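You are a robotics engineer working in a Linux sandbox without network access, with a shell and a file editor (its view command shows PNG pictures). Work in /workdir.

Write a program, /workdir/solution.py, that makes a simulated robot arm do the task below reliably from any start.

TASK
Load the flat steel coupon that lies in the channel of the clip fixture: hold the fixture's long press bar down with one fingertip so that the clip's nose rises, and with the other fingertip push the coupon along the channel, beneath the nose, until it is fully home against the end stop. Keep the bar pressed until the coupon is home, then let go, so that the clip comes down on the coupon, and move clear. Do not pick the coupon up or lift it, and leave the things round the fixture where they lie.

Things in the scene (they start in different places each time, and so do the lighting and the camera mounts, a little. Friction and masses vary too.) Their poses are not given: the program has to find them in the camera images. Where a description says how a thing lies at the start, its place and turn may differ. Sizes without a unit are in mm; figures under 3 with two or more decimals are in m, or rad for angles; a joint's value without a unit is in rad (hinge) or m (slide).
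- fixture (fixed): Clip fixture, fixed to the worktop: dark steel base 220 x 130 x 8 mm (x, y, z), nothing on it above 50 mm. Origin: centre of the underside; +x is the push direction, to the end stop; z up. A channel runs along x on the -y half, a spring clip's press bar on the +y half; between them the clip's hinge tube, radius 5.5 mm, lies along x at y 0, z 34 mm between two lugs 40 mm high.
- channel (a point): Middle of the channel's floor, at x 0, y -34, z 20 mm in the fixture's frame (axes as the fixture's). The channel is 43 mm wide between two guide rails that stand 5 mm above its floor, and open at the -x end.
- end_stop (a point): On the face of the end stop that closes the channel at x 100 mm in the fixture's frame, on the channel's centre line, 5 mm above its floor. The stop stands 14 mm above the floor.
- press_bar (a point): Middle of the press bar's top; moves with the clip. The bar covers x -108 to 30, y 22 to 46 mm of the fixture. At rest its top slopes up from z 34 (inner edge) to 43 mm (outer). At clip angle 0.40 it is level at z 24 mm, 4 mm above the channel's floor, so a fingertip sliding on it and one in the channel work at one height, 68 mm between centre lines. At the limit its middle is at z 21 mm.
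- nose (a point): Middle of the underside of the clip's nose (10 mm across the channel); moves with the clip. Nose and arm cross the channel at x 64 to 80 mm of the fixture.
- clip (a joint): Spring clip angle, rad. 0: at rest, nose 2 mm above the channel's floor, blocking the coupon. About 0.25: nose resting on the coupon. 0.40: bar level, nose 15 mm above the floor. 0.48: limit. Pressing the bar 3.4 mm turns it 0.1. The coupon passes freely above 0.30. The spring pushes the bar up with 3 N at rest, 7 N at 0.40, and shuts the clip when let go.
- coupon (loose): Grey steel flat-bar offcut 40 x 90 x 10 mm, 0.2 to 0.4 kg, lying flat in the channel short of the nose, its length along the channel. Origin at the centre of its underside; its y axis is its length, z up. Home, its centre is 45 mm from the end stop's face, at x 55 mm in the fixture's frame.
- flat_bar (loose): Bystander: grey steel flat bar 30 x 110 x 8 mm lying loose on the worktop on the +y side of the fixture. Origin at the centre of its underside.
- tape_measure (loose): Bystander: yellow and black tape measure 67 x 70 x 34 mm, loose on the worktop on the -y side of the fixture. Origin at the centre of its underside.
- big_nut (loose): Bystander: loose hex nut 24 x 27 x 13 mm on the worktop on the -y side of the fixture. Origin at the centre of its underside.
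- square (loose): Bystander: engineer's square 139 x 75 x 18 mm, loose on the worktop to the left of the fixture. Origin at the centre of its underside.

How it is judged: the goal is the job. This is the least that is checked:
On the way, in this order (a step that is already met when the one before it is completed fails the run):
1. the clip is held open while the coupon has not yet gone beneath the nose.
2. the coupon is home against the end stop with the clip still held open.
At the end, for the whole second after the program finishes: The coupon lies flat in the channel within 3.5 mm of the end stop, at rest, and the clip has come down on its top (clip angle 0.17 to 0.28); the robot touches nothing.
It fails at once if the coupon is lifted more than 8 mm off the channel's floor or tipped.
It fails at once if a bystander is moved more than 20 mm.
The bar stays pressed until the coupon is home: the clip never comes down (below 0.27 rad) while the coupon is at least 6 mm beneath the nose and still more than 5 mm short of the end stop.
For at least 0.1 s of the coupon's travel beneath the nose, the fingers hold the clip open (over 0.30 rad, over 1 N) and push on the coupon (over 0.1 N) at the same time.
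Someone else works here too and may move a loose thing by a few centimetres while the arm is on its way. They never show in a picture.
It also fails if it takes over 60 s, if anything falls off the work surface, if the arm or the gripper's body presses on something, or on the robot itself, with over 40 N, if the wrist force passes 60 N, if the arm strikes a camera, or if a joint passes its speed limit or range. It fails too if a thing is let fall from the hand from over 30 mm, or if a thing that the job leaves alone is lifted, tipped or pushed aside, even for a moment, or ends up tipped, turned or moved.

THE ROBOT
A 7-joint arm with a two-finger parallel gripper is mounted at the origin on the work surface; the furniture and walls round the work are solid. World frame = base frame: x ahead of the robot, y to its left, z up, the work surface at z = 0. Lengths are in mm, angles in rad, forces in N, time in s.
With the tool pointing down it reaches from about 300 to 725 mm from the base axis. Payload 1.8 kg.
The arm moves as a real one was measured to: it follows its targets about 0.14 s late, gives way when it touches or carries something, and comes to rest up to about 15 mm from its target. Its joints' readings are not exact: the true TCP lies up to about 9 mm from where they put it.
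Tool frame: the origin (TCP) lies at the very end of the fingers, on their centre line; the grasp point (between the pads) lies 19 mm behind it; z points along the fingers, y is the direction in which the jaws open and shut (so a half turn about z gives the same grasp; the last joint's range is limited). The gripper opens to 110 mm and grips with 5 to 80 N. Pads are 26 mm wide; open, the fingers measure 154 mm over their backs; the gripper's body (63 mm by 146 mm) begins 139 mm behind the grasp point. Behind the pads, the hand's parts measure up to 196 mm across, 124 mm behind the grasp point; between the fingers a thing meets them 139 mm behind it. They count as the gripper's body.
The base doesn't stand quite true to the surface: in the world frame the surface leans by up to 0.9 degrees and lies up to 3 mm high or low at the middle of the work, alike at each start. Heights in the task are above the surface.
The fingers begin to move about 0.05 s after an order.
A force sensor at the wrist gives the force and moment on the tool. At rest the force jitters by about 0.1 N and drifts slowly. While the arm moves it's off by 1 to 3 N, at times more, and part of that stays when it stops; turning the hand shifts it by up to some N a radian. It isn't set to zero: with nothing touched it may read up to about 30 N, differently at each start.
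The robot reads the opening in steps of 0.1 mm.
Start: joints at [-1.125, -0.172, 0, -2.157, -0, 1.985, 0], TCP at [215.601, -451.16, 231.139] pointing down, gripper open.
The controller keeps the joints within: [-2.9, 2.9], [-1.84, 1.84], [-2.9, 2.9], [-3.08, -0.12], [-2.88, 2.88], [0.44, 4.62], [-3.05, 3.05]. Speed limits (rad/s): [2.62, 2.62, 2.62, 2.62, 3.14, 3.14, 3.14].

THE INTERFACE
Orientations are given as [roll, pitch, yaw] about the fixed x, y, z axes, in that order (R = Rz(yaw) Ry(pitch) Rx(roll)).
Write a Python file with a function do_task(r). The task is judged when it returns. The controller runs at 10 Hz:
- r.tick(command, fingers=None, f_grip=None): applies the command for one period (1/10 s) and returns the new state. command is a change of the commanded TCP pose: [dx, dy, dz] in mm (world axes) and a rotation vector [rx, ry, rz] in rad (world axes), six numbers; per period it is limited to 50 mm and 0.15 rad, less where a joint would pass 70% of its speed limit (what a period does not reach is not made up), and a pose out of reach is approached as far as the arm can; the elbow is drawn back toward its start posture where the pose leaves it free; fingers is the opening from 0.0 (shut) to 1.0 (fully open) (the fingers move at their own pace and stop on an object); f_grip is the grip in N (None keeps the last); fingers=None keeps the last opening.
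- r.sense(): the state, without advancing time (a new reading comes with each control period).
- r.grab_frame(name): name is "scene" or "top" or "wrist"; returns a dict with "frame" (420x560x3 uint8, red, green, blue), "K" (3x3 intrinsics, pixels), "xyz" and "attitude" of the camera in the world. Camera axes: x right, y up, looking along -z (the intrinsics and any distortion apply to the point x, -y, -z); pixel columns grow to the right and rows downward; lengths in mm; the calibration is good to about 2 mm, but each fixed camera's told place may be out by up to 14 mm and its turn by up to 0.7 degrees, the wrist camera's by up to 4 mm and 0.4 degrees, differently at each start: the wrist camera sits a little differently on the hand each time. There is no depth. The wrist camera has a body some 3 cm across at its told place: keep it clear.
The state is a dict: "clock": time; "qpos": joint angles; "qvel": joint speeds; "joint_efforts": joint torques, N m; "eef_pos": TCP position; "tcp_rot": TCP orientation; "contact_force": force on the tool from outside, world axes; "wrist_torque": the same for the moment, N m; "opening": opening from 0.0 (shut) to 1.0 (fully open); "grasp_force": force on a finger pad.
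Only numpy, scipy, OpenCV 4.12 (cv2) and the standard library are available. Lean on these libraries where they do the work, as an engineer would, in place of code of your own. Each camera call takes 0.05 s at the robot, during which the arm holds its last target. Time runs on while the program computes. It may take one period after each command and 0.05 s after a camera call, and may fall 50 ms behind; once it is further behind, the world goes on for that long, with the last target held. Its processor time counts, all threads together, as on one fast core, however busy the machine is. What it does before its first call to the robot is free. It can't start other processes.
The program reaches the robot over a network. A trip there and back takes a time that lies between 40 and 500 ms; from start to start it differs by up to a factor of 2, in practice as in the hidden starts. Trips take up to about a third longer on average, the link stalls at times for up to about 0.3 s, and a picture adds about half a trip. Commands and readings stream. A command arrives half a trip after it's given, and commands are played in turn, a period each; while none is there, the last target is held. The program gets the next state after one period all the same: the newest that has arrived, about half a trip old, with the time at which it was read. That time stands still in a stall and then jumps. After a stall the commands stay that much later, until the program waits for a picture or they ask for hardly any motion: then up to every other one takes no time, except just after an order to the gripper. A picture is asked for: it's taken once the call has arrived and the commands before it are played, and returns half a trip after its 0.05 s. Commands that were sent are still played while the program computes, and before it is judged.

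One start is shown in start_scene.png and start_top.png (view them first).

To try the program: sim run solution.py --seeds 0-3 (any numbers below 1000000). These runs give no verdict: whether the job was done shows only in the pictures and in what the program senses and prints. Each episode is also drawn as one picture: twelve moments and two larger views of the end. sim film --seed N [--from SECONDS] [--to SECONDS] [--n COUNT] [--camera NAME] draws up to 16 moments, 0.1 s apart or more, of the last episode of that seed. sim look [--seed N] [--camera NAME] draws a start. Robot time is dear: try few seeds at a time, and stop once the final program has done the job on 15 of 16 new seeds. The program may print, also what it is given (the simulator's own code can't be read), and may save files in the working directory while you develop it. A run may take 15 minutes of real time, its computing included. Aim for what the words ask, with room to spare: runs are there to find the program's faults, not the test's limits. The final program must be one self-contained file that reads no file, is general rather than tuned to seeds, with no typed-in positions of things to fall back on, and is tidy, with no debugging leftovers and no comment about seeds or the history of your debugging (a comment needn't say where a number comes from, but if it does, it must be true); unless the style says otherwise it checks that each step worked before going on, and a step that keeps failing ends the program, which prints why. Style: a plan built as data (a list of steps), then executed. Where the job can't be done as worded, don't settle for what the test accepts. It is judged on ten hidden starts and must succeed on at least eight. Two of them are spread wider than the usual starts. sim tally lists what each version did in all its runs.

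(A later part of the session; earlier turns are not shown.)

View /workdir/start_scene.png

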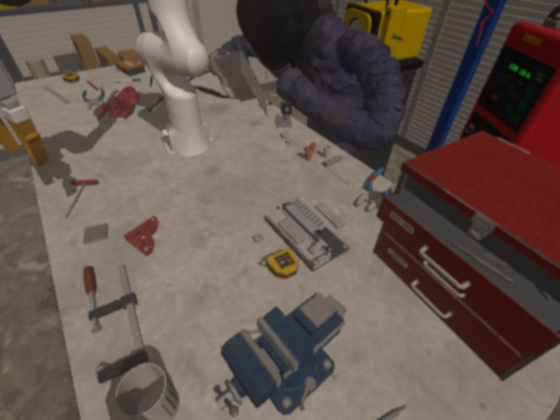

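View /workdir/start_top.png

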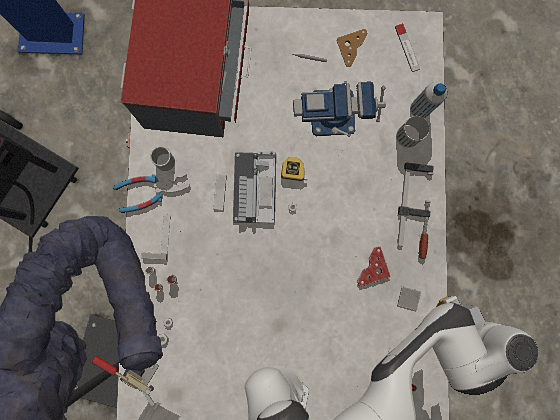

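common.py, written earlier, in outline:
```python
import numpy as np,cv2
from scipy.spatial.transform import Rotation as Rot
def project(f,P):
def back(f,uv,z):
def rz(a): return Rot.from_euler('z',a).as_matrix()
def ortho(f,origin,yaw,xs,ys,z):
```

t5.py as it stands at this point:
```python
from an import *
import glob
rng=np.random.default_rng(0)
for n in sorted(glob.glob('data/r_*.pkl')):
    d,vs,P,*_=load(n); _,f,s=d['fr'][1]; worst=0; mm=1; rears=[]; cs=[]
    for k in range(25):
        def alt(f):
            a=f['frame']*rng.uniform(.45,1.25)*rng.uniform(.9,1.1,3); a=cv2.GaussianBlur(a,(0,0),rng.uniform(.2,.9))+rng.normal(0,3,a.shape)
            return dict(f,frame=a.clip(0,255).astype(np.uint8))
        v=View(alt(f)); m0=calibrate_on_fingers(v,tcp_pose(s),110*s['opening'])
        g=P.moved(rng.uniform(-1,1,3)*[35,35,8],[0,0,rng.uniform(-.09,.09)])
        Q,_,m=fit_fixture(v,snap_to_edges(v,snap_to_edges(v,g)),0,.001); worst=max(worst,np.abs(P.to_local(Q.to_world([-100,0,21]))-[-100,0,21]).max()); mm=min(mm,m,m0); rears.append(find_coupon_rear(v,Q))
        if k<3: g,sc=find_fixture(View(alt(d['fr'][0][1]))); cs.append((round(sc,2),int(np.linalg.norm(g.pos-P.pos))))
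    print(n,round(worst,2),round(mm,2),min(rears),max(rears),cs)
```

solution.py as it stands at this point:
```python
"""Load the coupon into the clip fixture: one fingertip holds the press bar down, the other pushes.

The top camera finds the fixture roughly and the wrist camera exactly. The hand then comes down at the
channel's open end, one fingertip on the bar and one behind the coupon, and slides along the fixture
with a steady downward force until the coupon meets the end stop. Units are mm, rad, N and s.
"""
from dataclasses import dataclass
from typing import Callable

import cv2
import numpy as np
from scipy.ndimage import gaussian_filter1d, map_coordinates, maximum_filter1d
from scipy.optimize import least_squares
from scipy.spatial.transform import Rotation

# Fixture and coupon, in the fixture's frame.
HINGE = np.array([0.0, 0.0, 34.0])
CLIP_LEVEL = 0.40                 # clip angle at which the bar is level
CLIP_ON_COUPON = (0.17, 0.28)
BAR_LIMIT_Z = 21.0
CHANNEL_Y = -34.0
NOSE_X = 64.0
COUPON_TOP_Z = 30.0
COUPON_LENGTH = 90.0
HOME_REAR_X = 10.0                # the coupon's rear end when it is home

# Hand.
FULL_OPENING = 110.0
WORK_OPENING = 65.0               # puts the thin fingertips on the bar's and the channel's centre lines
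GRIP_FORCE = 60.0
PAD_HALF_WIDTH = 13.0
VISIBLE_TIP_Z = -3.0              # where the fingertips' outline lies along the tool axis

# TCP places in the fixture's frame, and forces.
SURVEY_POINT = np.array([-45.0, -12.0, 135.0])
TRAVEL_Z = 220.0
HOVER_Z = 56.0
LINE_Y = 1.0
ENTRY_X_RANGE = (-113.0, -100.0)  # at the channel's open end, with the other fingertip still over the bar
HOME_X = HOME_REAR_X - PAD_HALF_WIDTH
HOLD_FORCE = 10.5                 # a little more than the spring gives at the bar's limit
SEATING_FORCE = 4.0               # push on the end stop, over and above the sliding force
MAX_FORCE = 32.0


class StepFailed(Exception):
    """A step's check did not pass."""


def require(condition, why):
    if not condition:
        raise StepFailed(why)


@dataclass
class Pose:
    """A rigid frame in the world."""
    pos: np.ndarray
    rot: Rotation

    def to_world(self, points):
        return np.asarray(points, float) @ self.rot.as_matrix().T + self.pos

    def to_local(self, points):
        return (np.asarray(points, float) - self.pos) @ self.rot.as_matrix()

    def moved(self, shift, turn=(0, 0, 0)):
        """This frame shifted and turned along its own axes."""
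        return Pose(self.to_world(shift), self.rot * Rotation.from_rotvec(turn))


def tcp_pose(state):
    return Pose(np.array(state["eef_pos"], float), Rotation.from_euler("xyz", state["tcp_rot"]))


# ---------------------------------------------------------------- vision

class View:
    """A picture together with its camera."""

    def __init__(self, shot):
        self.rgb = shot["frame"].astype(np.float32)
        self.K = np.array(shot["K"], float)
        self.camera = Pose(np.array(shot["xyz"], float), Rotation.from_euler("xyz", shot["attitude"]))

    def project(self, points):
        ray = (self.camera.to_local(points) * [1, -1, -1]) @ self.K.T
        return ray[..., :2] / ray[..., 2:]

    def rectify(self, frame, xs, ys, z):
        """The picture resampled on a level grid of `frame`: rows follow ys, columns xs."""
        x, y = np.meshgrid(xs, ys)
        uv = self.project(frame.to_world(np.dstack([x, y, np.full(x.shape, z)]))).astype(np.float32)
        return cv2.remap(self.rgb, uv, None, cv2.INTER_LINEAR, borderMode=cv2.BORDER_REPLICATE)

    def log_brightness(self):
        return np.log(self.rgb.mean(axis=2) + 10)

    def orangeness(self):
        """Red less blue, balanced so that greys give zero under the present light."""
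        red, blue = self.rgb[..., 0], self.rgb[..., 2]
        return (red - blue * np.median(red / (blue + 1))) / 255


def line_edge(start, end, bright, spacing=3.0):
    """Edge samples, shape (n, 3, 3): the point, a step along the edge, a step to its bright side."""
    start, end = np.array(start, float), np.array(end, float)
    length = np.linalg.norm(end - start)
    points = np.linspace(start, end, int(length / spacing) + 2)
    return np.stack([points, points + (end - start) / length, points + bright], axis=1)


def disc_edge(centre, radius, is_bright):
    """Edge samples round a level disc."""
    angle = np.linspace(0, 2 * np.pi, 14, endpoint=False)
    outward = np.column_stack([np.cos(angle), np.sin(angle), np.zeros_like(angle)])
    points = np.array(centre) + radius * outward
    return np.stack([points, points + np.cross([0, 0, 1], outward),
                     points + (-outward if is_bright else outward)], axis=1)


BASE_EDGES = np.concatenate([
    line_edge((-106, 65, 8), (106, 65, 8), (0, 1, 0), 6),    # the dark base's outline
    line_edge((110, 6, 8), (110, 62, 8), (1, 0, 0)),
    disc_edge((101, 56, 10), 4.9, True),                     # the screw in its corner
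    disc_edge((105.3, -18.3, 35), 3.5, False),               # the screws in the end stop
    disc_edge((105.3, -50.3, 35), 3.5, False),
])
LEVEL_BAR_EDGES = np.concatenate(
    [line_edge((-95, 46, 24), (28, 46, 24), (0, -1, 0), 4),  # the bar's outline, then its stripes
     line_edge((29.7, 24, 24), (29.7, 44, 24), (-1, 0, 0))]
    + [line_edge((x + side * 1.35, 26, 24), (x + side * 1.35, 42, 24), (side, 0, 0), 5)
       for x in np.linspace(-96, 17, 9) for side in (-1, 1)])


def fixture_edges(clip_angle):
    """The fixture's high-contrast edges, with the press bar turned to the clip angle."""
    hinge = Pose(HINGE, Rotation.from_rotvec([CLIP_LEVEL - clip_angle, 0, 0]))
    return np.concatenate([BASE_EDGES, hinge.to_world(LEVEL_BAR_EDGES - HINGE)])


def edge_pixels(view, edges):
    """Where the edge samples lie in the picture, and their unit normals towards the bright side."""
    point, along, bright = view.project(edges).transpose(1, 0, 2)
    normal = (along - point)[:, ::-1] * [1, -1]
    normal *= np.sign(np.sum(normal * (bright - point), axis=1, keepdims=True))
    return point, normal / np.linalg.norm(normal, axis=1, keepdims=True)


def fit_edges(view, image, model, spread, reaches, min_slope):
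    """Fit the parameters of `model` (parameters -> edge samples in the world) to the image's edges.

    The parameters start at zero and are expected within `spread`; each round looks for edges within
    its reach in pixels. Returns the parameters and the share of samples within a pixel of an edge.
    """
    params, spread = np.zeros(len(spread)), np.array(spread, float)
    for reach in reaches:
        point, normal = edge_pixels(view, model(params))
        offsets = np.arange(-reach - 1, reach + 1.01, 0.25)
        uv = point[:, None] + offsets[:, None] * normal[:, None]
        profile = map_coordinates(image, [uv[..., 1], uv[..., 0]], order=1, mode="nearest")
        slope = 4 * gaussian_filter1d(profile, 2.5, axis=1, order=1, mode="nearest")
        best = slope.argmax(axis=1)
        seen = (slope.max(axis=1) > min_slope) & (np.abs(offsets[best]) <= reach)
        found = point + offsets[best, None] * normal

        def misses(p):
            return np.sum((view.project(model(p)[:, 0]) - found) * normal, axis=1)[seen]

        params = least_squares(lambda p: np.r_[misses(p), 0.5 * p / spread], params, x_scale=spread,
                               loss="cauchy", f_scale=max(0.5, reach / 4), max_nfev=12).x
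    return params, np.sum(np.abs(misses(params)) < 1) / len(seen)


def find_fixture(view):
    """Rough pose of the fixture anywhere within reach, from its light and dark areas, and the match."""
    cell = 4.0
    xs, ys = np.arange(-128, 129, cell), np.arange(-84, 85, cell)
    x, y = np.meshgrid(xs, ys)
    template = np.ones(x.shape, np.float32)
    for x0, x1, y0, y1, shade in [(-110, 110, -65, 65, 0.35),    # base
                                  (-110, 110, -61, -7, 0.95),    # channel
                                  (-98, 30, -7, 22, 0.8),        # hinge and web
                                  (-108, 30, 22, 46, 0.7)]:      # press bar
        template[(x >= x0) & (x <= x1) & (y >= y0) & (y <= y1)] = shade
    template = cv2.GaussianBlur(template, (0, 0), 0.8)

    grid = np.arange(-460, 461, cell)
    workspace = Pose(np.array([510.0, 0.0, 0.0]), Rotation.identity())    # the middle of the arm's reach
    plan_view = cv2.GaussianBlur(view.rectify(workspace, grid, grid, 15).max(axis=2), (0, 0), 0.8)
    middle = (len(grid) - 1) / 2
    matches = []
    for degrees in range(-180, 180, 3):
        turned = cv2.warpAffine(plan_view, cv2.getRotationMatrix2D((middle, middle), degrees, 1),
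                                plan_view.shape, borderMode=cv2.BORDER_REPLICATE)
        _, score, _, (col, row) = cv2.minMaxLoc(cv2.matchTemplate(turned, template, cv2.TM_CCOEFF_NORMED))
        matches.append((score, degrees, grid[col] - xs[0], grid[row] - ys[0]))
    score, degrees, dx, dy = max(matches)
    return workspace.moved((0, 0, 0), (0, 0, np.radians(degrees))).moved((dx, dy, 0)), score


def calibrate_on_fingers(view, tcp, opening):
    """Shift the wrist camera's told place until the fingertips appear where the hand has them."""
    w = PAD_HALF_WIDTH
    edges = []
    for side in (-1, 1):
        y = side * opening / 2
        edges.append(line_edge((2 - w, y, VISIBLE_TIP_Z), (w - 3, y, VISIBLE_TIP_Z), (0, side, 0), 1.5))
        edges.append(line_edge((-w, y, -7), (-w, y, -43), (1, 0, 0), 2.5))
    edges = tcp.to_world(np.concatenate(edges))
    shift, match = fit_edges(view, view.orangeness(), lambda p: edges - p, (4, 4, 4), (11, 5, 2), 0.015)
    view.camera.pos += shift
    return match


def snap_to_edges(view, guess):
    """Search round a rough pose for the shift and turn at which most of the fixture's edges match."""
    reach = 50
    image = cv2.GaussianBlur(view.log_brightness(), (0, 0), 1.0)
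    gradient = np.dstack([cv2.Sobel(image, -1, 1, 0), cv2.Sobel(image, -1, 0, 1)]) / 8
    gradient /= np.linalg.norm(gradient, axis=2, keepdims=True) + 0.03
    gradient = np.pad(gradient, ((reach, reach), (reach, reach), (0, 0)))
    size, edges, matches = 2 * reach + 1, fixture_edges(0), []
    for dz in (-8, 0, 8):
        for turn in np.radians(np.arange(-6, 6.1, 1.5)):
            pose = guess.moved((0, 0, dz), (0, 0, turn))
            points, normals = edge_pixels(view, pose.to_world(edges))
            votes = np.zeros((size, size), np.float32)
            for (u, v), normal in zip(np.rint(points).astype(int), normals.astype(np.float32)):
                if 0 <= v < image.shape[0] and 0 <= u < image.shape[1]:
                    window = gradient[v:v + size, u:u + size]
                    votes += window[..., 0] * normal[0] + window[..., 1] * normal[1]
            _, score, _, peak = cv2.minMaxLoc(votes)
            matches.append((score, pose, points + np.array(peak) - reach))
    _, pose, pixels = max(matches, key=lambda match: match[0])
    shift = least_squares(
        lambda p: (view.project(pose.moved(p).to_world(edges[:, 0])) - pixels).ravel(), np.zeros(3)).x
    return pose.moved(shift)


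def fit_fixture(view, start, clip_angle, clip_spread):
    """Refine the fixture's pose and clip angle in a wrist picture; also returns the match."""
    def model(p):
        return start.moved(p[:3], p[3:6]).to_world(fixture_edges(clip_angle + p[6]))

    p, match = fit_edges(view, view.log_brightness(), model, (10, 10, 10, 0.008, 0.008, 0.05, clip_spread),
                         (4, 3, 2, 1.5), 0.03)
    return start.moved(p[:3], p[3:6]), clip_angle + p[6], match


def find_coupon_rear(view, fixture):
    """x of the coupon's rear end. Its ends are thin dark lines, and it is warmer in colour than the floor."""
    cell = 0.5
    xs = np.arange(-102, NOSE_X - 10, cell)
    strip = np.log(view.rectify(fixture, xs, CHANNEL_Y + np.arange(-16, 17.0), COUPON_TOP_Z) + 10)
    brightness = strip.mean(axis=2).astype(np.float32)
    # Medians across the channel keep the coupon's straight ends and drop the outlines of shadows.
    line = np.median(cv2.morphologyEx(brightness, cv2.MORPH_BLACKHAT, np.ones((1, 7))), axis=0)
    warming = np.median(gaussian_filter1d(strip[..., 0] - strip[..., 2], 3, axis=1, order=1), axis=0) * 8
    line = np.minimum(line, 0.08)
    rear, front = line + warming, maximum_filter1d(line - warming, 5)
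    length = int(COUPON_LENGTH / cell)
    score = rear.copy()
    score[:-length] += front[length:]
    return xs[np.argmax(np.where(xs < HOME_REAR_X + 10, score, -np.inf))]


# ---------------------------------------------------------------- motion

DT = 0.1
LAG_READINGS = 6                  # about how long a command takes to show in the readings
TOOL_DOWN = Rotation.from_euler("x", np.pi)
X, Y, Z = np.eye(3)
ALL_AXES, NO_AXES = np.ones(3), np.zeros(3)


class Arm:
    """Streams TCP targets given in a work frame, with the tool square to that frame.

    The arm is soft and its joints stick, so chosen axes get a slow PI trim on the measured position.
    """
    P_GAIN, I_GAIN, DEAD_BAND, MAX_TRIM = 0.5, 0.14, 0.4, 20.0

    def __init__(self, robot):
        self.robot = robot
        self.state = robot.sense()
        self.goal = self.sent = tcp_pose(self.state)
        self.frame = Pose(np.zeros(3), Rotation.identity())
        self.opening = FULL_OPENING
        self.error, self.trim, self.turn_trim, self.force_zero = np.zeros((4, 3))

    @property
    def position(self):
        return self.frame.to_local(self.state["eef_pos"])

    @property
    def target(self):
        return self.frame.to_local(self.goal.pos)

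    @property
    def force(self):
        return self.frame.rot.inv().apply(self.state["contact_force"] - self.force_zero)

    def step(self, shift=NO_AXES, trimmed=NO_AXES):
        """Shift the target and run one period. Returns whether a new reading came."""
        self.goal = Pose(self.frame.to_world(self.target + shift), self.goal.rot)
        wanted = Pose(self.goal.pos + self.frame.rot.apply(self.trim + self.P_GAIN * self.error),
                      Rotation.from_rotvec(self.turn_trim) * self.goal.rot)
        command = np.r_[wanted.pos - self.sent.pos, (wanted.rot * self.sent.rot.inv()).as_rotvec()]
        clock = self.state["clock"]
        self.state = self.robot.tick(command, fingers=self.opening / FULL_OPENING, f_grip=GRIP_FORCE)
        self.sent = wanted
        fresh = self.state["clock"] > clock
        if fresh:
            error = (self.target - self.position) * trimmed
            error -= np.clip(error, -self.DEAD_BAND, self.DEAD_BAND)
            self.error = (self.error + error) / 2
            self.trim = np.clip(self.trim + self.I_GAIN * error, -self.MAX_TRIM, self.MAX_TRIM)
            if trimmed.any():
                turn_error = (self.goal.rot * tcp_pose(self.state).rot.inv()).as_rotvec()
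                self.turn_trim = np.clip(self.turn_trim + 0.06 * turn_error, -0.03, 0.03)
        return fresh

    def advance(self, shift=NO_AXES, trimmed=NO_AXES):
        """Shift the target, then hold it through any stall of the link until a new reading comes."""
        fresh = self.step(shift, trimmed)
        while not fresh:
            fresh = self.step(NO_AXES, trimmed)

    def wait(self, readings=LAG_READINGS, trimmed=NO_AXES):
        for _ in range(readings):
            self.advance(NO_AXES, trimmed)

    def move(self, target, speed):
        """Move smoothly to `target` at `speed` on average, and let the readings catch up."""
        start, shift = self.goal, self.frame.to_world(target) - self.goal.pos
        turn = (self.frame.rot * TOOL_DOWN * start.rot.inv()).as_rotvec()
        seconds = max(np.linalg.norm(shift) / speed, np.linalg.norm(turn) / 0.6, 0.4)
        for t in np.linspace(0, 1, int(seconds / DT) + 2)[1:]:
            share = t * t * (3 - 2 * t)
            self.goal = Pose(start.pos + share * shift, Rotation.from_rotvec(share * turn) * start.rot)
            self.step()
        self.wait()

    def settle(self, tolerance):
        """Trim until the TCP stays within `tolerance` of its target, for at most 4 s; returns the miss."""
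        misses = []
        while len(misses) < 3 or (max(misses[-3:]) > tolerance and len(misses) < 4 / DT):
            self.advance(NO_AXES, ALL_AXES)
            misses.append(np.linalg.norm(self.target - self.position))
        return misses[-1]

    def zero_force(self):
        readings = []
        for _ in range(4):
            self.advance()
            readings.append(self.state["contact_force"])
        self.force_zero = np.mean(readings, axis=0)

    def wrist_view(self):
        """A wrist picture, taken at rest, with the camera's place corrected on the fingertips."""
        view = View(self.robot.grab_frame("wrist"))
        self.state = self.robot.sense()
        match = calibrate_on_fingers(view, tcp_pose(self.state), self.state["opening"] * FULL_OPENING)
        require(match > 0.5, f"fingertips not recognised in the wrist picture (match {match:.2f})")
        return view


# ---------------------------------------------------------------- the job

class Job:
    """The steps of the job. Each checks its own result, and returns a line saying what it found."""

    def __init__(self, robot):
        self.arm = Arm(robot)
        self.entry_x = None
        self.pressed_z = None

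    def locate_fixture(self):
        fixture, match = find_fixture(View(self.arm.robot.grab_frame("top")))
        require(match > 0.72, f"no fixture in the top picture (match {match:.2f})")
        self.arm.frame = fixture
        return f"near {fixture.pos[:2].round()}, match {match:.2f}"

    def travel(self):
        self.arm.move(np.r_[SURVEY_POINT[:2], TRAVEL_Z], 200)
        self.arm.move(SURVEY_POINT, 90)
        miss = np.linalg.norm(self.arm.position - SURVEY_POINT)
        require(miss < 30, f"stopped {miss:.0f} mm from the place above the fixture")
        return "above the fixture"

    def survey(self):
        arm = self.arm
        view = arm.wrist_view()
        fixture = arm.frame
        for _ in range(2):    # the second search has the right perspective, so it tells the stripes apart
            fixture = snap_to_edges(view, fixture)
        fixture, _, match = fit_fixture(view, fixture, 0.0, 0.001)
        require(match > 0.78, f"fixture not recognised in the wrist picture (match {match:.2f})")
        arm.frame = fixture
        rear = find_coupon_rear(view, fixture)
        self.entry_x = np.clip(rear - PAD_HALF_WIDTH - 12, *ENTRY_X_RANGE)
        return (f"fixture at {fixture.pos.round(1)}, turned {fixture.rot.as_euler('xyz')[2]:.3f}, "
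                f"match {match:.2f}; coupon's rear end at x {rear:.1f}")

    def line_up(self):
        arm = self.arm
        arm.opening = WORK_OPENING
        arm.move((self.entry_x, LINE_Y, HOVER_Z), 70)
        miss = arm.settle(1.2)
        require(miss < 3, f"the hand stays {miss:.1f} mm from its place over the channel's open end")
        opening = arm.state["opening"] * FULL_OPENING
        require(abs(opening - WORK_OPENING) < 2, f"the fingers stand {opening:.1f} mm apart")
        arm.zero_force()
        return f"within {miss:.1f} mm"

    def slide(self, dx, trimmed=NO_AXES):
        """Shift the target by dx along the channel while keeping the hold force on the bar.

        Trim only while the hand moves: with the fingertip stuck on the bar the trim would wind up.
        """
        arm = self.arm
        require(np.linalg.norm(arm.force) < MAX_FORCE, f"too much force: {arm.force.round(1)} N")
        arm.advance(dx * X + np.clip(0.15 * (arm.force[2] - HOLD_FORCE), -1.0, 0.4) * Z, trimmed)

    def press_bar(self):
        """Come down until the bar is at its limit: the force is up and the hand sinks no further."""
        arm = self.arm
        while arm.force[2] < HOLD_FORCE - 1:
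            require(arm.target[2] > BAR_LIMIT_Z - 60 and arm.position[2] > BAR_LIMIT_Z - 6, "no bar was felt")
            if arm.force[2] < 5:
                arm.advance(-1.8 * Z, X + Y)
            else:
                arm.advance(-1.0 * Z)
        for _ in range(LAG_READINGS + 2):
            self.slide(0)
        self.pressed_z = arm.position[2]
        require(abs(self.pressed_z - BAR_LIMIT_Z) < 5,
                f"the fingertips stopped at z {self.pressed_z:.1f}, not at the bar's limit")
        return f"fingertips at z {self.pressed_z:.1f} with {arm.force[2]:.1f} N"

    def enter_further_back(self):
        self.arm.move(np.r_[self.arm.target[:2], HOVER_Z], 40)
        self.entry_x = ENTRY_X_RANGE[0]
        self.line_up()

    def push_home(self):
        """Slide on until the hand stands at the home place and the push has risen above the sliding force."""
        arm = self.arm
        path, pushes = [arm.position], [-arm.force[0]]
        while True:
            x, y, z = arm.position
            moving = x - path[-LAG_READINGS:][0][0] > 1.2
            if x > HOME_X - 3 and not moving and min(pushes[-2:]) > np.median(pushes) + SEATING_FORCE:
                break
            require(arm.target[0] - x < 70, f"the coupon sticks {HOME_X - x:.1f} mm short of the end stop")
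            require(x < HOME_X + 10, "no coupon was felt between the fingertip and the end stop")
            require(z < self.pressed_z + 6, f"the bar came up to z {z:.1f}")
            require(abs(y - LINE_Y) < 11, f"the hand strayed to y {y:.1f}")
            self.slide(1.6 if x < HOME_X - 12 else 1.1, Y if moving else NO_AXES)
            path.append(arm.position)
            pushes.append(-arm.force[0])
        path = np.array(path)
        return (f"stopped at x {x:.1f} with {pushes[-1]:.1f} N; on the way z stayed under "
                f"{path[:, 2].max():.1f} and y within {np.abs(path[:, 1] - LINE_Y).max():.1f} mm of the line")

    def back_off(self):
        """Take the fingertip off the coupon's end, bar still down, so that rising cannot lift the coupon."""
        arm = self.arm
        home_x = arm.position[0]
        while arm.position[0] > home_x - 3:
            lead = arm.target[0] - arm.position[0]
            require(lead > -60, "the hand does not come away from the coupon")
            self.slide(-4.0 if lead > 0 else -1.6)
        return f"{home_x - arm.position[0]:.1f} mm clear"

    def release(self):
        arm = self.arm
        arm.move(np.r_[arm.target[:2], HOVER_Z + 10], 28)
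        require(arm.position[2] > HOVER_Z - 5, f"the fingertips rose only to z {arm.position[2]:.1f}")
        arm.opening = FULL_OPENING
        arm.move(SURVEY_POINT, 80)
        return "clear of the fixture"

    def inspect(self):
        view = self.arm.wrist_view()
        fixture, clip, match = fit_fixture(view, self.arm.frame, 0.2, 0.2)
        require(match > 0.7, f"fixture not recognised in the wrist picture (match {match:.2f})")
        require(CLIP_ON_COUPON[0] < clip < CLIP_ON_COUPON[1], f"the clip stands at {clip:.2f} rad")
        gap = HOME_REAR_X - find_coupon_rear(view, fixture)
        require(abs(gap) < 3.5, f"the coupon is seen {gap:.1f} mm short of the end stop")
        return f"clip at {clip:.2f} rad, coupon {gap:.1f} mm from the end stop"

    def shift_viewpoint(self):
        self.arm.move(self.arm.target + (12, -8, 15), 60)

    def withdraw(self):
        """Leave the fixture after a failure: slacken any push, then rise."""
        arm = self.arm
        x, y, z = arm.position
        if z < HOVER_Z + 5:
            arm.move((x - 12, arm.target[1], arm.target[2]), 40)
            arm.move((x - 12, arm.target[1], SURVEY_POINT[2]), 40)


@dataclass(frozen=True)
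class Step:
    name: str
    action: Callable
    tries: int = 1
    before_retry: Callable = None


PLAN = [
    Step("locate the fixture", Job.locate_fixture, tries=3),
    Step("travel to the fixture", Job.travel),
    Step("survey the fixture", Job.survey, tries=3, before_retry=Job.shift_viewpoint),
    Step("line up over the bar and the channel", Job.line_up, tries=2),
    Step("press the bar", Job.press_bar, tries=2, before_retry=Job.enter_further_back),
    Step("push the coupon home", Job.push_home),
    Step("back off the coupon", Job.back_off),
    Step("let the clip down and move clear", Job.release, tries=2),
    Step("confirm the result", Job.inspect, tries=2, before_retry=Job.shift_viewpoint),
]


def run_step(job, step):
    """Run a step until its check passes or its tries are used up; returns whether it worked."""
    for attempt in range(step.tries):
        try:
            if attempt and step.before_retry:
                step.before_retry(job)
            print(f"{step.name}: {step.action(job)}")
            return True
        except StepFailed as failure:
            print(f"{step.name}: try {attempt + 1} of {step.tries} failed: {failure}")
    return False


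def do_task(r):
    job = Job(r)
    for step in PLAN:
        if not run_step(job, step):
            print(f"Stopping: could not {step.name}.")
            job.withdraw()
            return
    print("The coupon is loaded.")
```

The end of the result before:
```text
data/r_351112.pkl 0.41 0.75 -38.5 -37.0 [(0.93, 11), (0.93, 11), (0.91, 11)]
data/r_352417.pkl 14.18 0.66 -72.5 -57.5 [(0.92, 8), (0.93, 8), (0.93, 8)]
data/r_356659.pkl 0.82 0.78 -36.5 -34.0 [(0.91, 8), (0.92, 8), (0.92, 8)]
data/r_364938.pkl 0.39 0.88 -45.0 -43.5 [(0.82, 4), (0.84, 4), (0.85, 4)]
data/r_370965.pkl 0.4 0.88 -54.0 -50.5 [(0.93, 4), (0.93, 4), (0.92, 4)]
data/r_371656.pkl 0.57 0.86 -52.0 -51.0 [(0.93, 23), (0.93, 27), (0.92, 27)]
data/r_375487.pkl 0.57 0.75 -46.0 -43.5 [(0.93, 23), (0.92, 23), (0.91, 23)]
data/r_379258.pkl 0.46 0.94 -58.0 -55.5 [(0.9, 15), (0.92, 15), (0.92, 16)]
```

```bash
cd /workdir; python - <<'E'
s=open('solution.py').read()
a=s.index('        fixture = arm.frame\n'); b=s.index('        require(match > 0.78,')
s=s[:a]+"        fixture, match = measure_fixture(view, arm.frame)\n"+s[b:].replace("match > 0.78","match > 0.72")
s=s.replace('''def find_coupon_rear''','''def measure_fixture(view, guess):
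    """Exact pose of the fixture, clip at rest, from a rough one; also returns the match."""
    for _ in range(2):    # the second search has the right perspective
        guess = snap_to_edges(view, guess)
    # The bar's stripes repeat, so the search can be one stripe out: fit the neighbours too.
    fits = [fit_fixture(view, guess.moved((k * STRIPE_PITCH, 0, 0)), 0.0, 0.001) for k in (-1, 0, 1)]
    fixture, _, match = max(fits, key=lambda fit: fit[2])
    return fixture, match


def find_coupon_rear''')
s=s.replace("for x in np.linspace(-96, 17, 9) for side","for x in 17 - STRIPE_PITCH * np.arange(9) for side")
s=s.replace("BAR_LIMIT_Z = 21.0\n","BAR_LIMIT_Z = 21.0\nSTRIPE_PITCH = 14.125             # of the dark stripes across the bar\n")
open('solution.py','w').write(s)
E
sed -i 's/Q,_,m=fit_fixture(v,snap_to_edges(v,snap_to_edges(v,g)),0,.001)/Q,m=measure_fixture(v,g)/' t5.py; python t5.py && sim run solution.py --seeds 100-103
```

```text
data/r_351112.pkl 0.41 0.75 -38.5 -37.0 [(0.93, 11), (0.93, 11), (0.91, 11)]
data/r_352417.pkl 0.54 0.75 -58.5 -57.5 [(0.92, 8), (0.93, 8), (0.93, 8)]
data/r_356659.pkl 0.82 0.78 -36.5 -34.0 [(0.91, 8), (0.92, 8), (0.92, 8)]
data/r_364938.pkl 0.39 0.88 -45.0 -43.5 [(0.82, 4), (0.84, 4), (0.85, 4)]
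data/r_370965.pkl 0.4 0.88 -54.0 -50.5 [(0.93, 4), (0.93, 4), (0.92, 4)]
data/r_371656.pkl 0.57 0.86 -52.0 -51.0 [(0.93, 23), (0.93, 27), (0.92, 27)]
data/r_375487.pkl 0.57 0.75 -46.0 -43.5 [(0.93, 23), (0.92, 23), (0.91, 23)]
data/r_379258.pkl 0.46 0.94 -58.0 -55.5 [(0.9, 15), (0.92, 15), (0.92, 16)]
seed 100: ran (32.56 s, 0.38 s of it while the program computed)
  peaks (forces smoothed over 0.04 s; joint_speed as a share of its limit): {'wrist_N': 16.88, 'joint_speed': 0.15}
  printed:
    locate the fixture: near [563. -19.], match 0.88
    travel to the fixture: above the fixture
    survey the fixture: fixture at [581.1   6.4   3.7], turned -0.418, match 0.97; coupon's rear end at x -35.0
    line up over the bar and the channel: within 0.9 mm
    press the bar: fingertips at z 19.7 with 12.7 N
    push the coupon home: stopped at x -2.1 with 10.6 N; on the way z stayed under 20.1 and y within 2.7 mm of the line
    back off the coupon: 3.3 mm clear
    let the clip down and move clear: clear of the fixture
    confirm the result: clip at 0.24 rad, coupon 0.0 mm from the end stop
    The coupon is loaded.
seed 101: ran (35.0 s, 0.37 s of it while the program computed)
  peaks (forces smoothed over 0.04 s; joint_speed as a share of its limit): {'wrist_N': 17.71, 'joint_speed': 0.16}
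  printed:
    locate the fixture: near [602.  86.], match 0.93
    travel to the fixture: above the fixture
    survey the fixture: fixture at [603.6  94.8   3.6], turned 0.085, match 0.99; coupon's rear end at x -52.0
    line up over the bar and the channel: within 0.9 mm
    press the bar: fingertips at z 20.9 with 13.0 N
    push the coupon home: stopped at x -1.3 with 11.7 N; on the way z stayed under 21.5 and y within 2.2 mm of the line
    back off the coupon: 3.2 mm clear
    let the clip down and move clear: clear of the fixture
    confirm the result: clip at 0.24 rad, coupon 0.0 mm from the end stop
    The coupon is loaded.
seed 102: ran (33.14 s, 0.37 s of it while the program computed)
  peaks (forces smoothed over 0.04 s; joint_speed as a share of its limit): {'wrist_N': 17.41, 'joint_speed': 0.19}
  printed:
    locate the fixture: near [464.  44.], match 0.87
    travel to the fixture: above the fixture
    survey the fixture: fixture at [455.9  36.8   3.3], turned -0.183, match 0.98; coupon's rear end at x -42.0
    line up over the bar and the channel: within 0.3 mm
    press the bar: fingertips at z 19.9 with 14.4 N
    push the coupon home: stopped at x -1.8 with 11.0 N; on the way z stayed under 20.3 and y within 3.0 mm of the line
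    back off the coupon: 3.1 mm clear
    let the clip down and move clear: clear of the fixture
    confirm the result: clip at 0.23 rad, coupon 0.0 mm from the end stop
    The coupon is loaded.
seed 103: ran (32.88 s, 0.3 s of it while the program computed)
  peaks (forces smoothed over 0.04 s; joint_speed as a share of its limit): {'wrist_N': 16.35, 'joint_speed': 0.15}
  printed:
    locate the fixture: near [585. -64.], match 0.91
    travel to the fixture: above the fixture
    survey the fixture: fixture at [589.3 -91.2   2.6], turned 0.321, match 0.99; coupon's rear end at x -38.0
    line up over the bar and the channel: within 0.8 mm
    press the bar: fingertips at z 20.1 with 11.2 N
    push the coupon home: stopped at x -0.8 with 10.3 N; on the way z stayed under 20.5 and y within 1.0 mm of the line
    back off the coupon: 3.0 mm clear
    let the clip down and move clear: clear of the fixture
    confirm the result: clip at 0.25 rad, coupon -0.5 mm from the end stop
    The coupon is loaded.
seed 100 drawn, picture: /workdir/pics/film_15_100.png
seed 101 drawn, picture: /workdir/pics/film_15_101.png
seed 102 drawn, picture: /workdir/pics/film_15_102.png
seed 103 drawn, picture: /workdir/pics/film_15_103.png
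4 run
```

```bash
cd /workdir; for s in 104-107 108-111 112-115; do sim run solution.py --seeds $s > data/out_$s.txt; grep -v -e 'travel to' -e 'let the clip' -e printed: -e 'back off the coupon: 3' -e 'line up over the bar and the channel: within' data/out_$s.txt | sed 's/(forces.*limit)//'; grep -q -e failed -e Traceback data/out_$s.txt && break; done; sim tally
```

```text
seed 104: ran (31.73 s, 0.43 s of it while the program computed)
  peaks : {'wrist_N': 16.6, 'joint_speed': 0.17}
    locate the fixture: near [570. 107.], match 0.88
    survey the fixture: fixture at [593.9 106.7   4.5], turned -0.338, match 0.98; coupon's rear end at x -50.5
    press the bar: fingertips at z 20.2 with 11.5 N
    push the coupon home: stopped at x -2.1 with 10.8 N; on the way z stayed under 20.4 and y within 2.8 mm of the line
    confirm the result: clip at 0.26 rad, coupon 0.0 mm from the end stop
    The coupon is loaded.
seed 105: ran (32.82 s, 0.35 s of it while the program computed)
  peaks : {'wrist_N': 16.6, 'joint_speed': 0.17}
    locate the fixture: near [566. 112.], match 0.88
    survey the fixture: fixture at [557.3  92.1   3.3], turned 0.011, match 0.97; coupon's rear end at x -49.5
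    press the bar: fingertips at z 20.9 with 13.1 N
    push the coupon home: stopped at x -2.1 with 10.1 N; on the way z stayed under 21.3 and y within 2.1 mm of the line
    confirm the result: clip at 0.25 rad, coupon 0.0 mm from the end stop
    The coupon is loaded.
seed 106: ran (33.7 s, 0.41 s of it while the program computed)
  peaks : {'wrist_N': 16.59, 'joint_speed': 0.15}
    locate the fixture: near [590.  -8.], match 0.88
    survey the fixture: fixture at [597.2   3.6   3.5], turned -0.036, match 0.99; coupon's rear end at x -36.5
    press the bar: fingertips at z 20.3 with 11.7 N
    push the coupon home: stopped at x -1.9 with 10.5 N; on the way z stayed under 20.5 and y within 2.3 mm of the line
    confirm the result: clip at 0.25 rad, coupon -0.5 mm from the end stop
    The coupon is loaded.
seed 107: ran (33.31 s, 0.38 s of it while the program computed)
  peaks : {'wrist_N': 17.2, 'joint_speed': 0.17}
    locate the fixture: near [486. -62.], match 0.92
    survey the fixture: fixture at [494.5 -43.5   1.6], turned 0.215, match 0.99; coupon's rear end at x -48.0
    press the bar: fingertips at z 21.0 with 11.9 N
    push the coupon home: stopped at x -1.7 with 11.5 N; on the way z stayed under 21.3 and y within 1.4 mm of the line
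    confirm the result: clip at 0.25 rad, coupon 1.5 mm from the end stop
    The coupon is loaded.
seed 104 drawn, picture: /workdir/pics/film_19_104.png
seed 105 drawn, picture: /workdir/pics/film_19_105.png
seed 106 drawn, picture: /workdir/pics/film_19_106.png
seed 107 drawn, picture: /workdir/pics/film_19_107.png
4 run
seed 108: ran (31.94 s, 0.38 s of it while the program computed)
  peaks : {'wrist_N': 17.62, 'joint_speed': 0.17}
    locate the fixture: near [512. -41.], match 0.85
    survey the fixture: fixture at [520.1 -24.9   3. ], turned -0.140, match 0.99; coupon's rear end at x -53.5
    press the bar: fingertips at z 19.9 with 13.7 N
    push the coupon home: stopped at x -2.0 with 11.0 N; on the way z stayed under 20.3 and y within 1.4 mm of the line
    confirm the result: clip at 0.24 rad, coupon -0.5 mm from the end stop
    The coupon is loaded.
seed 109: ran (31.44 s, 0.39 s of it while the program computed)
  peaks : {'wrist_N': 17.13, 'joint_speed': 0.16}
    locate the fixture: near [524. -14.], match 0.92
    survey the fixture: fixture at [537.   10.9   3.2], turned -0.157, match 0.96; coupon's rear end at x -44.5
    press the bar: fingertips at z 20.3 with 13.0 N
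    push the coupon home: stopped at x -2.2 with 10.1 N; on the way z stayed under 20.6 and y within 1.8 mm of the line
    confirm the result: clip at 0.25 rad, coupon -1.0 mm from the end stop
    The coupon is loaded.
seed 110: ran (31.27 s, 0.39 s of it while the program computed)
  peaks : {'wrist_N': 16.93, 'joint_speed': 0.16}
    locate the fixture: near [534. -60.], match 0.80
    survey the fixture: fixture at [569.3 -53.8   3. ], turned 0.002, match 0.93; coupon's rear end at x -54.5
    press the bar: fingertips at z 20.5 with 12.3 N
    push the coupon home: stopped at x -2.1 with 10.5 N; on the way z stayed under 20.7 and y within 1.6 mm of the line
    confirm the result: clip at 0.22 rad, coupon 0.5 mm from the end stop
    The coupon is loaded.
seed 111: ran (31.27 s, 0.4 s of it while the program computed)
  peaks : {'wrist_N': 17.41, 'joint_speed': 0.17}
    locate the fixture: near [510.   0.], match 0.80
    survey the fixture: fixture at [517.9  21.    3.4], turned 0.146, match 0.99; coupon's rear end at x -40.5
    press the bar: fingertips at z 20.5 with 11.7 N
    push the coupon home: stopped at x -2.3 with 11.1 N; on the way z stayed under 20.6 and y within 2.0 mm of the line
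    confirm the result: clip at 0.25 rad, coupon -0.5 mm from the end stop
    The coupon is loaded.
seed 108 drawn, picture: /workdir/pics/film_23_108.png
seed 109 drawn, picture: /workdir/pics/film_23_109.png
seed 110 drawn, picture: /workdir/pics/film_23_110.png
seed 111 drawn, picture: /workdir/pics/film_23_111.png
4 run
seed 112: ran (32.07 s, 0.36 s of it while the program computed)
  peaks : {'wrist_N': 15.97, 'joint_speed': 0.17}
    locate the fixture: near [543.  95.], match 0.88
    survey the fixture: fixture at [543.5  83.3   3.3], turned -0.432, match 0.99; coupon's rear end at x -57.5
    press the bar: fingertips at z 20.6 with 12.6 N
    push the coupon home: stopped at x -1.9 with 9.5 N; on the way z stayed under 21.0 and y within 3.7 mm of the line
    confirm the result: clip at 0.24 rad, coupon -0.5 mm from the end stop
    The coupon is loaded.
seed 113: ran (32.22 s, 0.38 s of it while the program computed)
  peaks : {'wrist_N': 16.52, 'joint_speed': 0.15}
    locate the fixture: near [585. -61.], match 0.91
    survey the fixture: fixture at [576.6 -66.1   2.2], turned 0.097, match 1.00; coupon's rear end at x -48.0
    press the bar: fingertips at z 21.1 with 12.0 N
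    push the coupon home: stopped at x -1.4 with 10.2 N; on the way z stayed under 21.4 and y within 1.8 mm of the line
    confirm the result: clip at 0.26 rad, coupon -0.5 mm from the end stop
    The coupon is loaded.
seed 114: ran (31.07 s, 0.3 s of it while the program computed)
  peaks : {'wrist_N': 15.99, 'joint_speed': 0.13}
    locate the fixture: near [ 532. -179.], match 0.91
    survey the fixture: fixture at [ 558.1 -164.5    0.8], turned 0.183, match 0.99; coupon's rear end at x -44.5
    press the bar: fingertips at z 21.5 with 11.0 N
    push the coupon home: stopped at x -1.4 with 10.3 N; on the way z stayed under 21.7 and y within 2.6 mm of the line
    confirm the result: clip at 0.25 rad, coupon 0.0 mm from the end stop
    The coupon is loaded.
seed 115: ran (33.01 s, 0.37 s of it while the program computed)
  peaks : {'wrist_N': 16.31, 'joint_speed': 0.15}
    locate the fixture: near [600. -84.], match 0.92
    survey the fixture: fixture at [614.6 -79.5   2.2], turned 0.285, match 0.99; coupon's rear end at x -59.5
    press the bar: fingertips at z 21.3 with 11.3 N
    push the coupon home: stopped at x -1.8 with 9.8 N; on the way z stayed under 21.5 and y within 1.0 mm of the line
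    confirm the result: clip at 0.25 rad, coupon -0.5 mm from the end stop
    The coupon is loaded.
seed 112 drawn, picture: /workdir/pics/film_27_112.png
seed 113 drawn, picture: /workdir/pics/film_27_113.png
seed 114 drawn, picture: /workdir/pics/film_27_114.png
seed 115 drawn, picture: /workdir/pics/film_27_115.png
4 run
version 1, p0.py: 1 runs, on seeds 1; peak wrist force 0 N, highest fall 0 mm, largest shift of a thing to be left alone 0 mm
version 2, p1.py: 1 runs, on seeds 1; peak wrist force 3 N, highest fall 0 mm, largest shift of a thing to be left alone 0 mm
version 3, p2.py: 1 runs, on seeds 5; peak wrist force 15 N, highest fall 0 mm, largest shift of a thing to be left alone 0 mm
version 4, run.py: 2 runs, on seeds 1-2; peak wrist force 23 N, highest fall 0 mm, largest shift of a thing to be left alone 0 mm
version 5, run.py: 4 runs, on seeds 3-4,6-7; peak wrist force 19 N, highest fall 0 mm, largest shift of a thing to be left alone 0 mm
version 6, run.py: 2 runs, on seeds 7-8; peak wrist force 17 N, highest fall 0 mm, largest shift of a thing to be left alone 0 mm
version 7, solution.py as it stands: 16 runs, on seeds 100-115; peak wrist force 18 N, highest fall 0 mm, largest shift of a thing to be left alone 0 mm
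```

```bash
cd /workdir; python -c "
import cv2,numpy as np,glob
I=[cv2.resize(cv2.imread(glob.glob('pics/film_*_%d.png'%n)[0])[675:,:600][20:320,110:450],None,fx=1.35,fy=1.35) for n in range(100,116)]
cv2.imwrite('/tmp/b.png',np.vstack([np.hstack(I[i:i+4]) for i in range(0,16,4)]))"
for s in 110 111 $(seq 200 239); do p=$(sim look --seed $s --camera top | awk '{print $2}'); cp $p data/top_$s.png; done
python - <<'E'
from common import *
import pickle,glob
from solution import find_fixture,View
f=pickle.load(open('data/p0.pkl','rb'))['top']
for n in sorted(glob.glob('data/top_*.png')):
    f['frame']=cv2.imread(n)[...,::-1].copy(); g,s=find_fixture(View(f)); print(n,round(s,2),round(coarse(f)[1],2),g.pos.round(),g.rot.as_euler('xyz')[2].round(2))
E
```

View /tmp/b.png

```text
data/top_110.png 0.81 0.7 [512. -40.   0.] -0.05
data/top_111.png 0.8 0.69 [472.  10.   0.] 0.16
data/top_200.png 0.92 0.68 [422. 106.   0.] -0.37
data/top_201.png 0.91 0.65 [476.  30.   0.] 0.05
data/top_202.png 0.9 0.7 [530.  -1.   0.] 0.16
data/top_203.png 0.9 0.67 [582.  39.   0.] -0.26
data/top_204.png 0.91 0.67 [583.  88.   0.] -0.26
data/top_205.png 0.82 0.66 [ 541. -162.    0.] -0.26
data/top_206.png 0.89 0.7 [536.  65.   0.] -0.16
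data/top_207.png 0.87 0.7 [421. -61.   0.] 0.05
data/top_208.png 0.86 0.7 [494.  92.   0.] 0.0
data/top_209.png 0.88 0.72 [525. 103.   0.] -0.42
data/top_210.png 0.92 0.68 [486.  38.   0.] 0.1
data/top_211.png 0.85 0.71 [442. 110.   0.] 0.1
data/top_212.png 0.92 0.71 [474. -80.   0.] 0.26
data/top_213.png 0.93 0.68 [585.  24.   0.] -0.1
data/top_214.png 0.93 0.69 [ 492. -110.    0.] 0.37
data/top_215.png 0.89 0.68 [556. -52.   0.] 0.31
data/top_216.png 0.9 0.73 [472. 106.   0.] 0.05
data/top_217.png 0.9 0.66 [538.  -1.   0.] 0.1
data/top_218.png 0.82 0.68 [573.  47.   0.] 0.1
data/top_219.png 0.86 0.64 [559. -61.   0.] 0.42
data/top_220.png 0.9 0.7 [536. -12.   0.] 0.37
data/top_221.png 0.92 0.67 [488. -68.   0.] 0.16
data/top_222.png 0.9 0.68 [463.  94.   0.] 0.31
data/top_223.png 0.89 0.72 [467. -17.   0.] -0.16
data/top_224.png 0.89 0.71 [481.   3.   0.] -0.37
data/top_225.png 0.92 0.69 [567. -98.   0.] -0.26
data/top_226.png 0.93 0.69 [474. 102.   0.] 0.26
data/top_227.png 0.9 0.67 [469. -80.   0.] -0.1
data/top_228.png 0.88 0.71 [528. -28.   0.] -0.21
data/top_229.png 0.88 0.68 [544. 120.   0.] -0.21
data/top_230.png 0.92 0.68 [518. -27.   0.] 0.42
data/top_231.png 0.89 0.68 [512.  92.   0.] -0.1
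data/top_232.png 0.92 0.68 [541.   8.   0.] -0.26
data/top_233.png 0.77 0.71 [468. 118.   0.] -0.05
data/top_234.png 0.83 0.65 [448. -59.   0.] -0.16
data/top_235.png 0.92 0.68 [ 455. -124.    0.] -0.42
data/top_236.png 0.89 0.69 [525. -91.   0.] 0.21
data/top_237.png 0.89 0.65 [531.  60.   0.] 0.26
data/top_238.png 0.92 0.68 [495.  55.   0.] 0.05
data/top_239.png 0.91 0.68 [455. -63.   0.] -0.1
```

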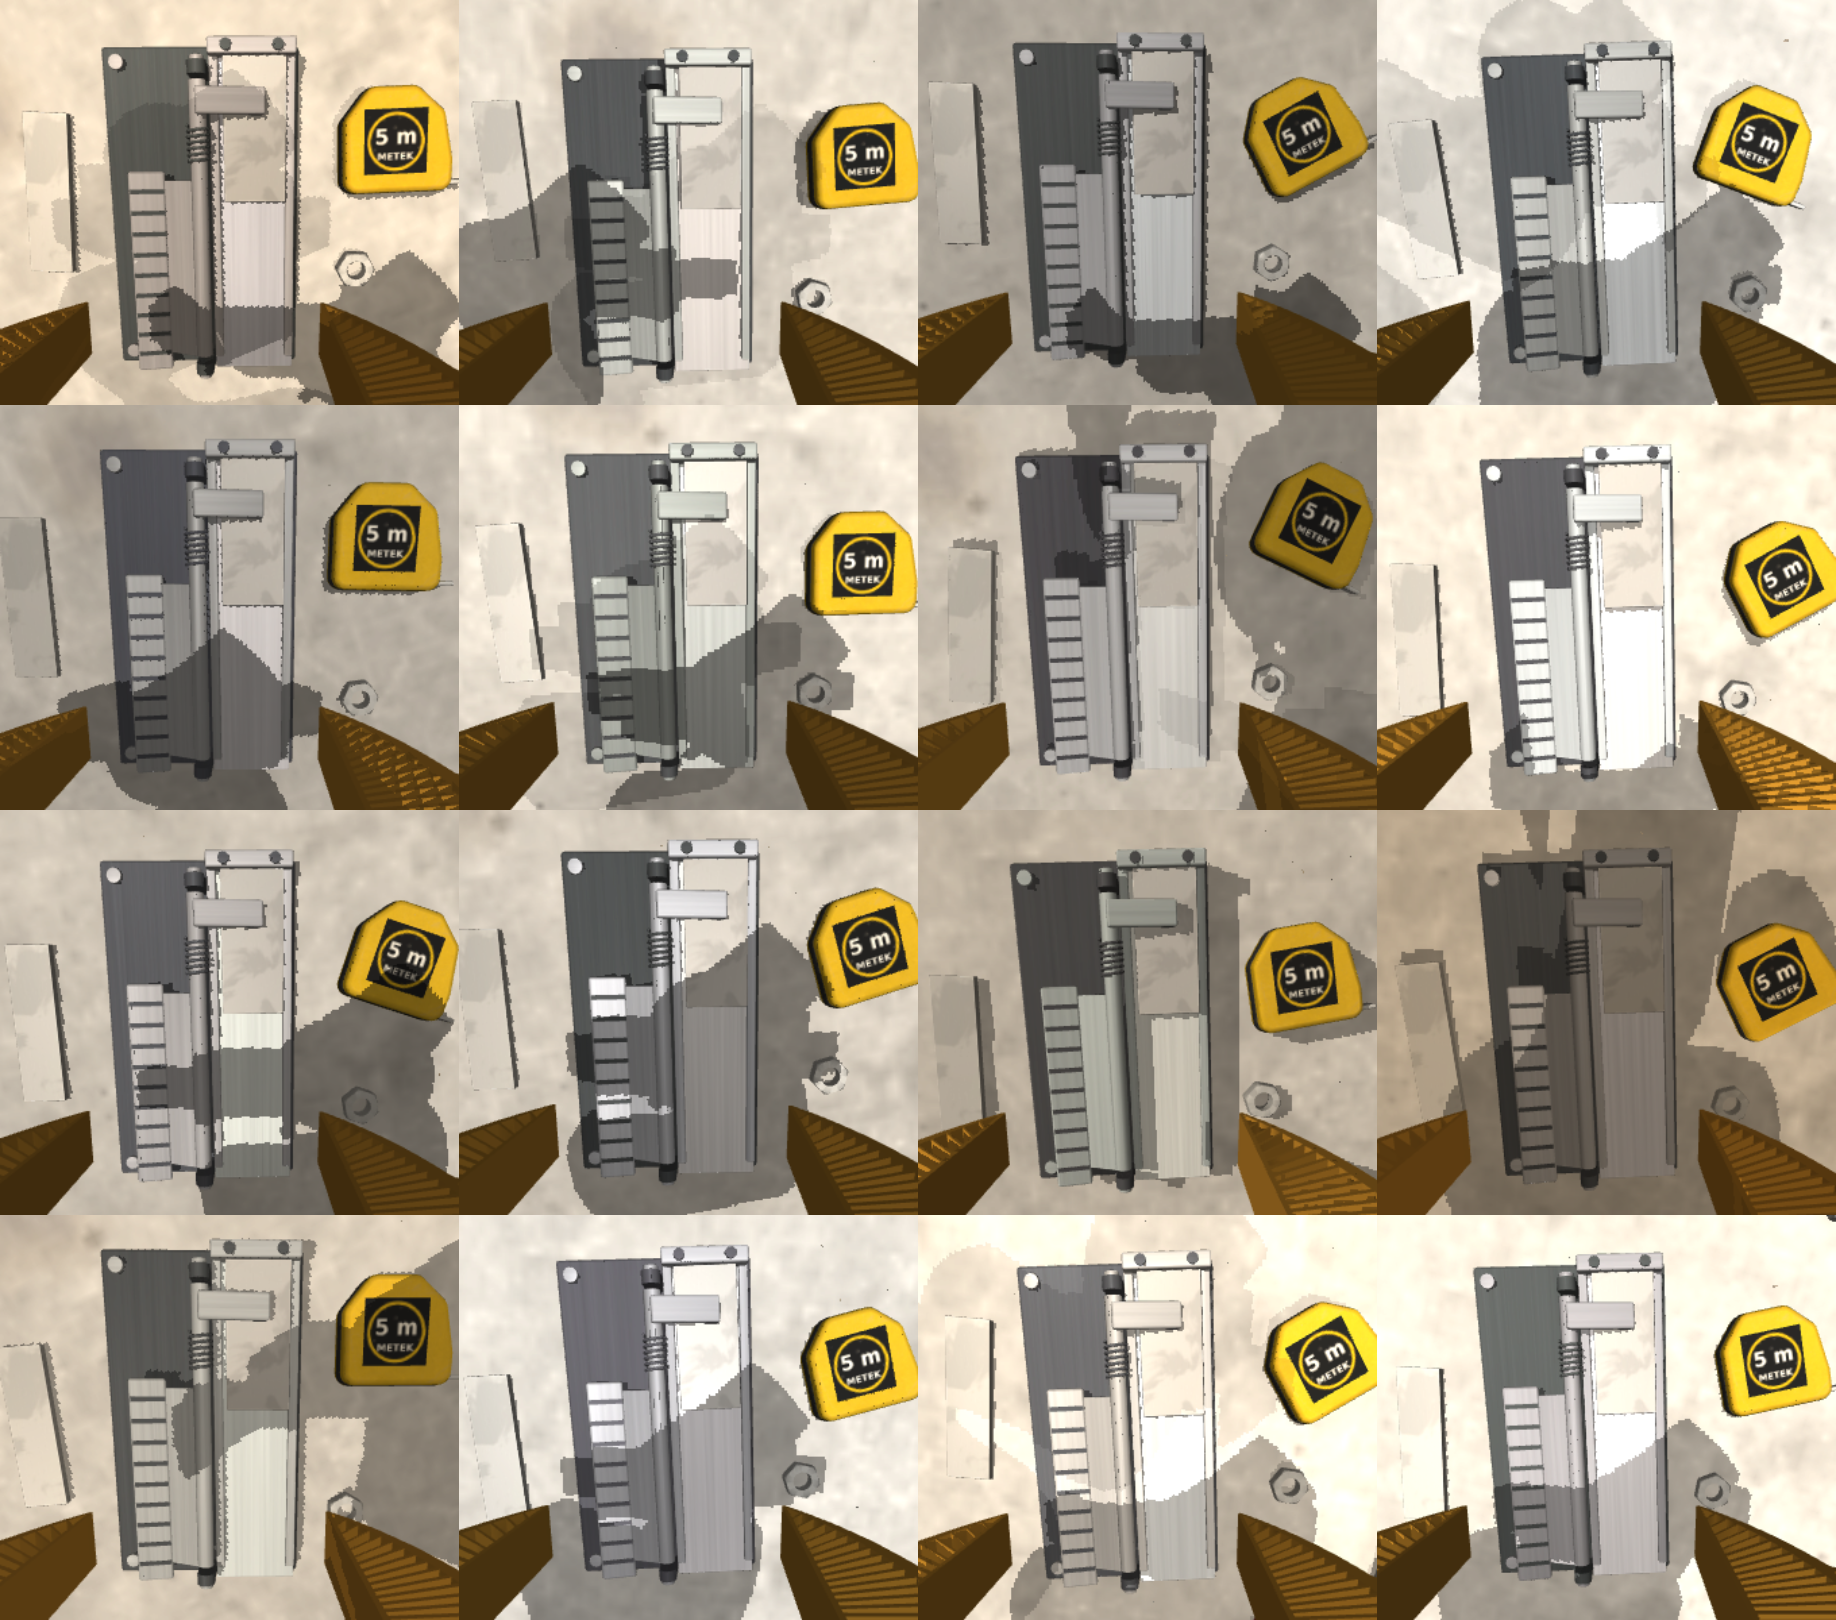

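```bash
cd /workdir; grep -n -i -E 'seed|pickle|open\(|debug' solution.py; for n in $(grep -oE '^[A-Z_]+ =|def [a-z_]+' solution.py | sed 's/ =//;s/def //' | sort -u); do [ $(grep -cw $n solution.py) -lt 2 ] && echo "used once: $n"; done; mkdir -p dev; mv p0.py p1*.py p2.py m.py t?.py x1.py vis.py ctl.py rec.py run.py an.py common.py data dev/; rm -rf __pycache__; ls; sim tally | tail -1
```

```text
used once: do_task
dev
pics
solution.py
start_scene.png
start_top.png
version 7, solution.py as it stands: 16 runs, on seeds 100-115; peak wrist force 18 N, highest fall 0 mm, largest shift of a thing to be left alone 0 mm
```

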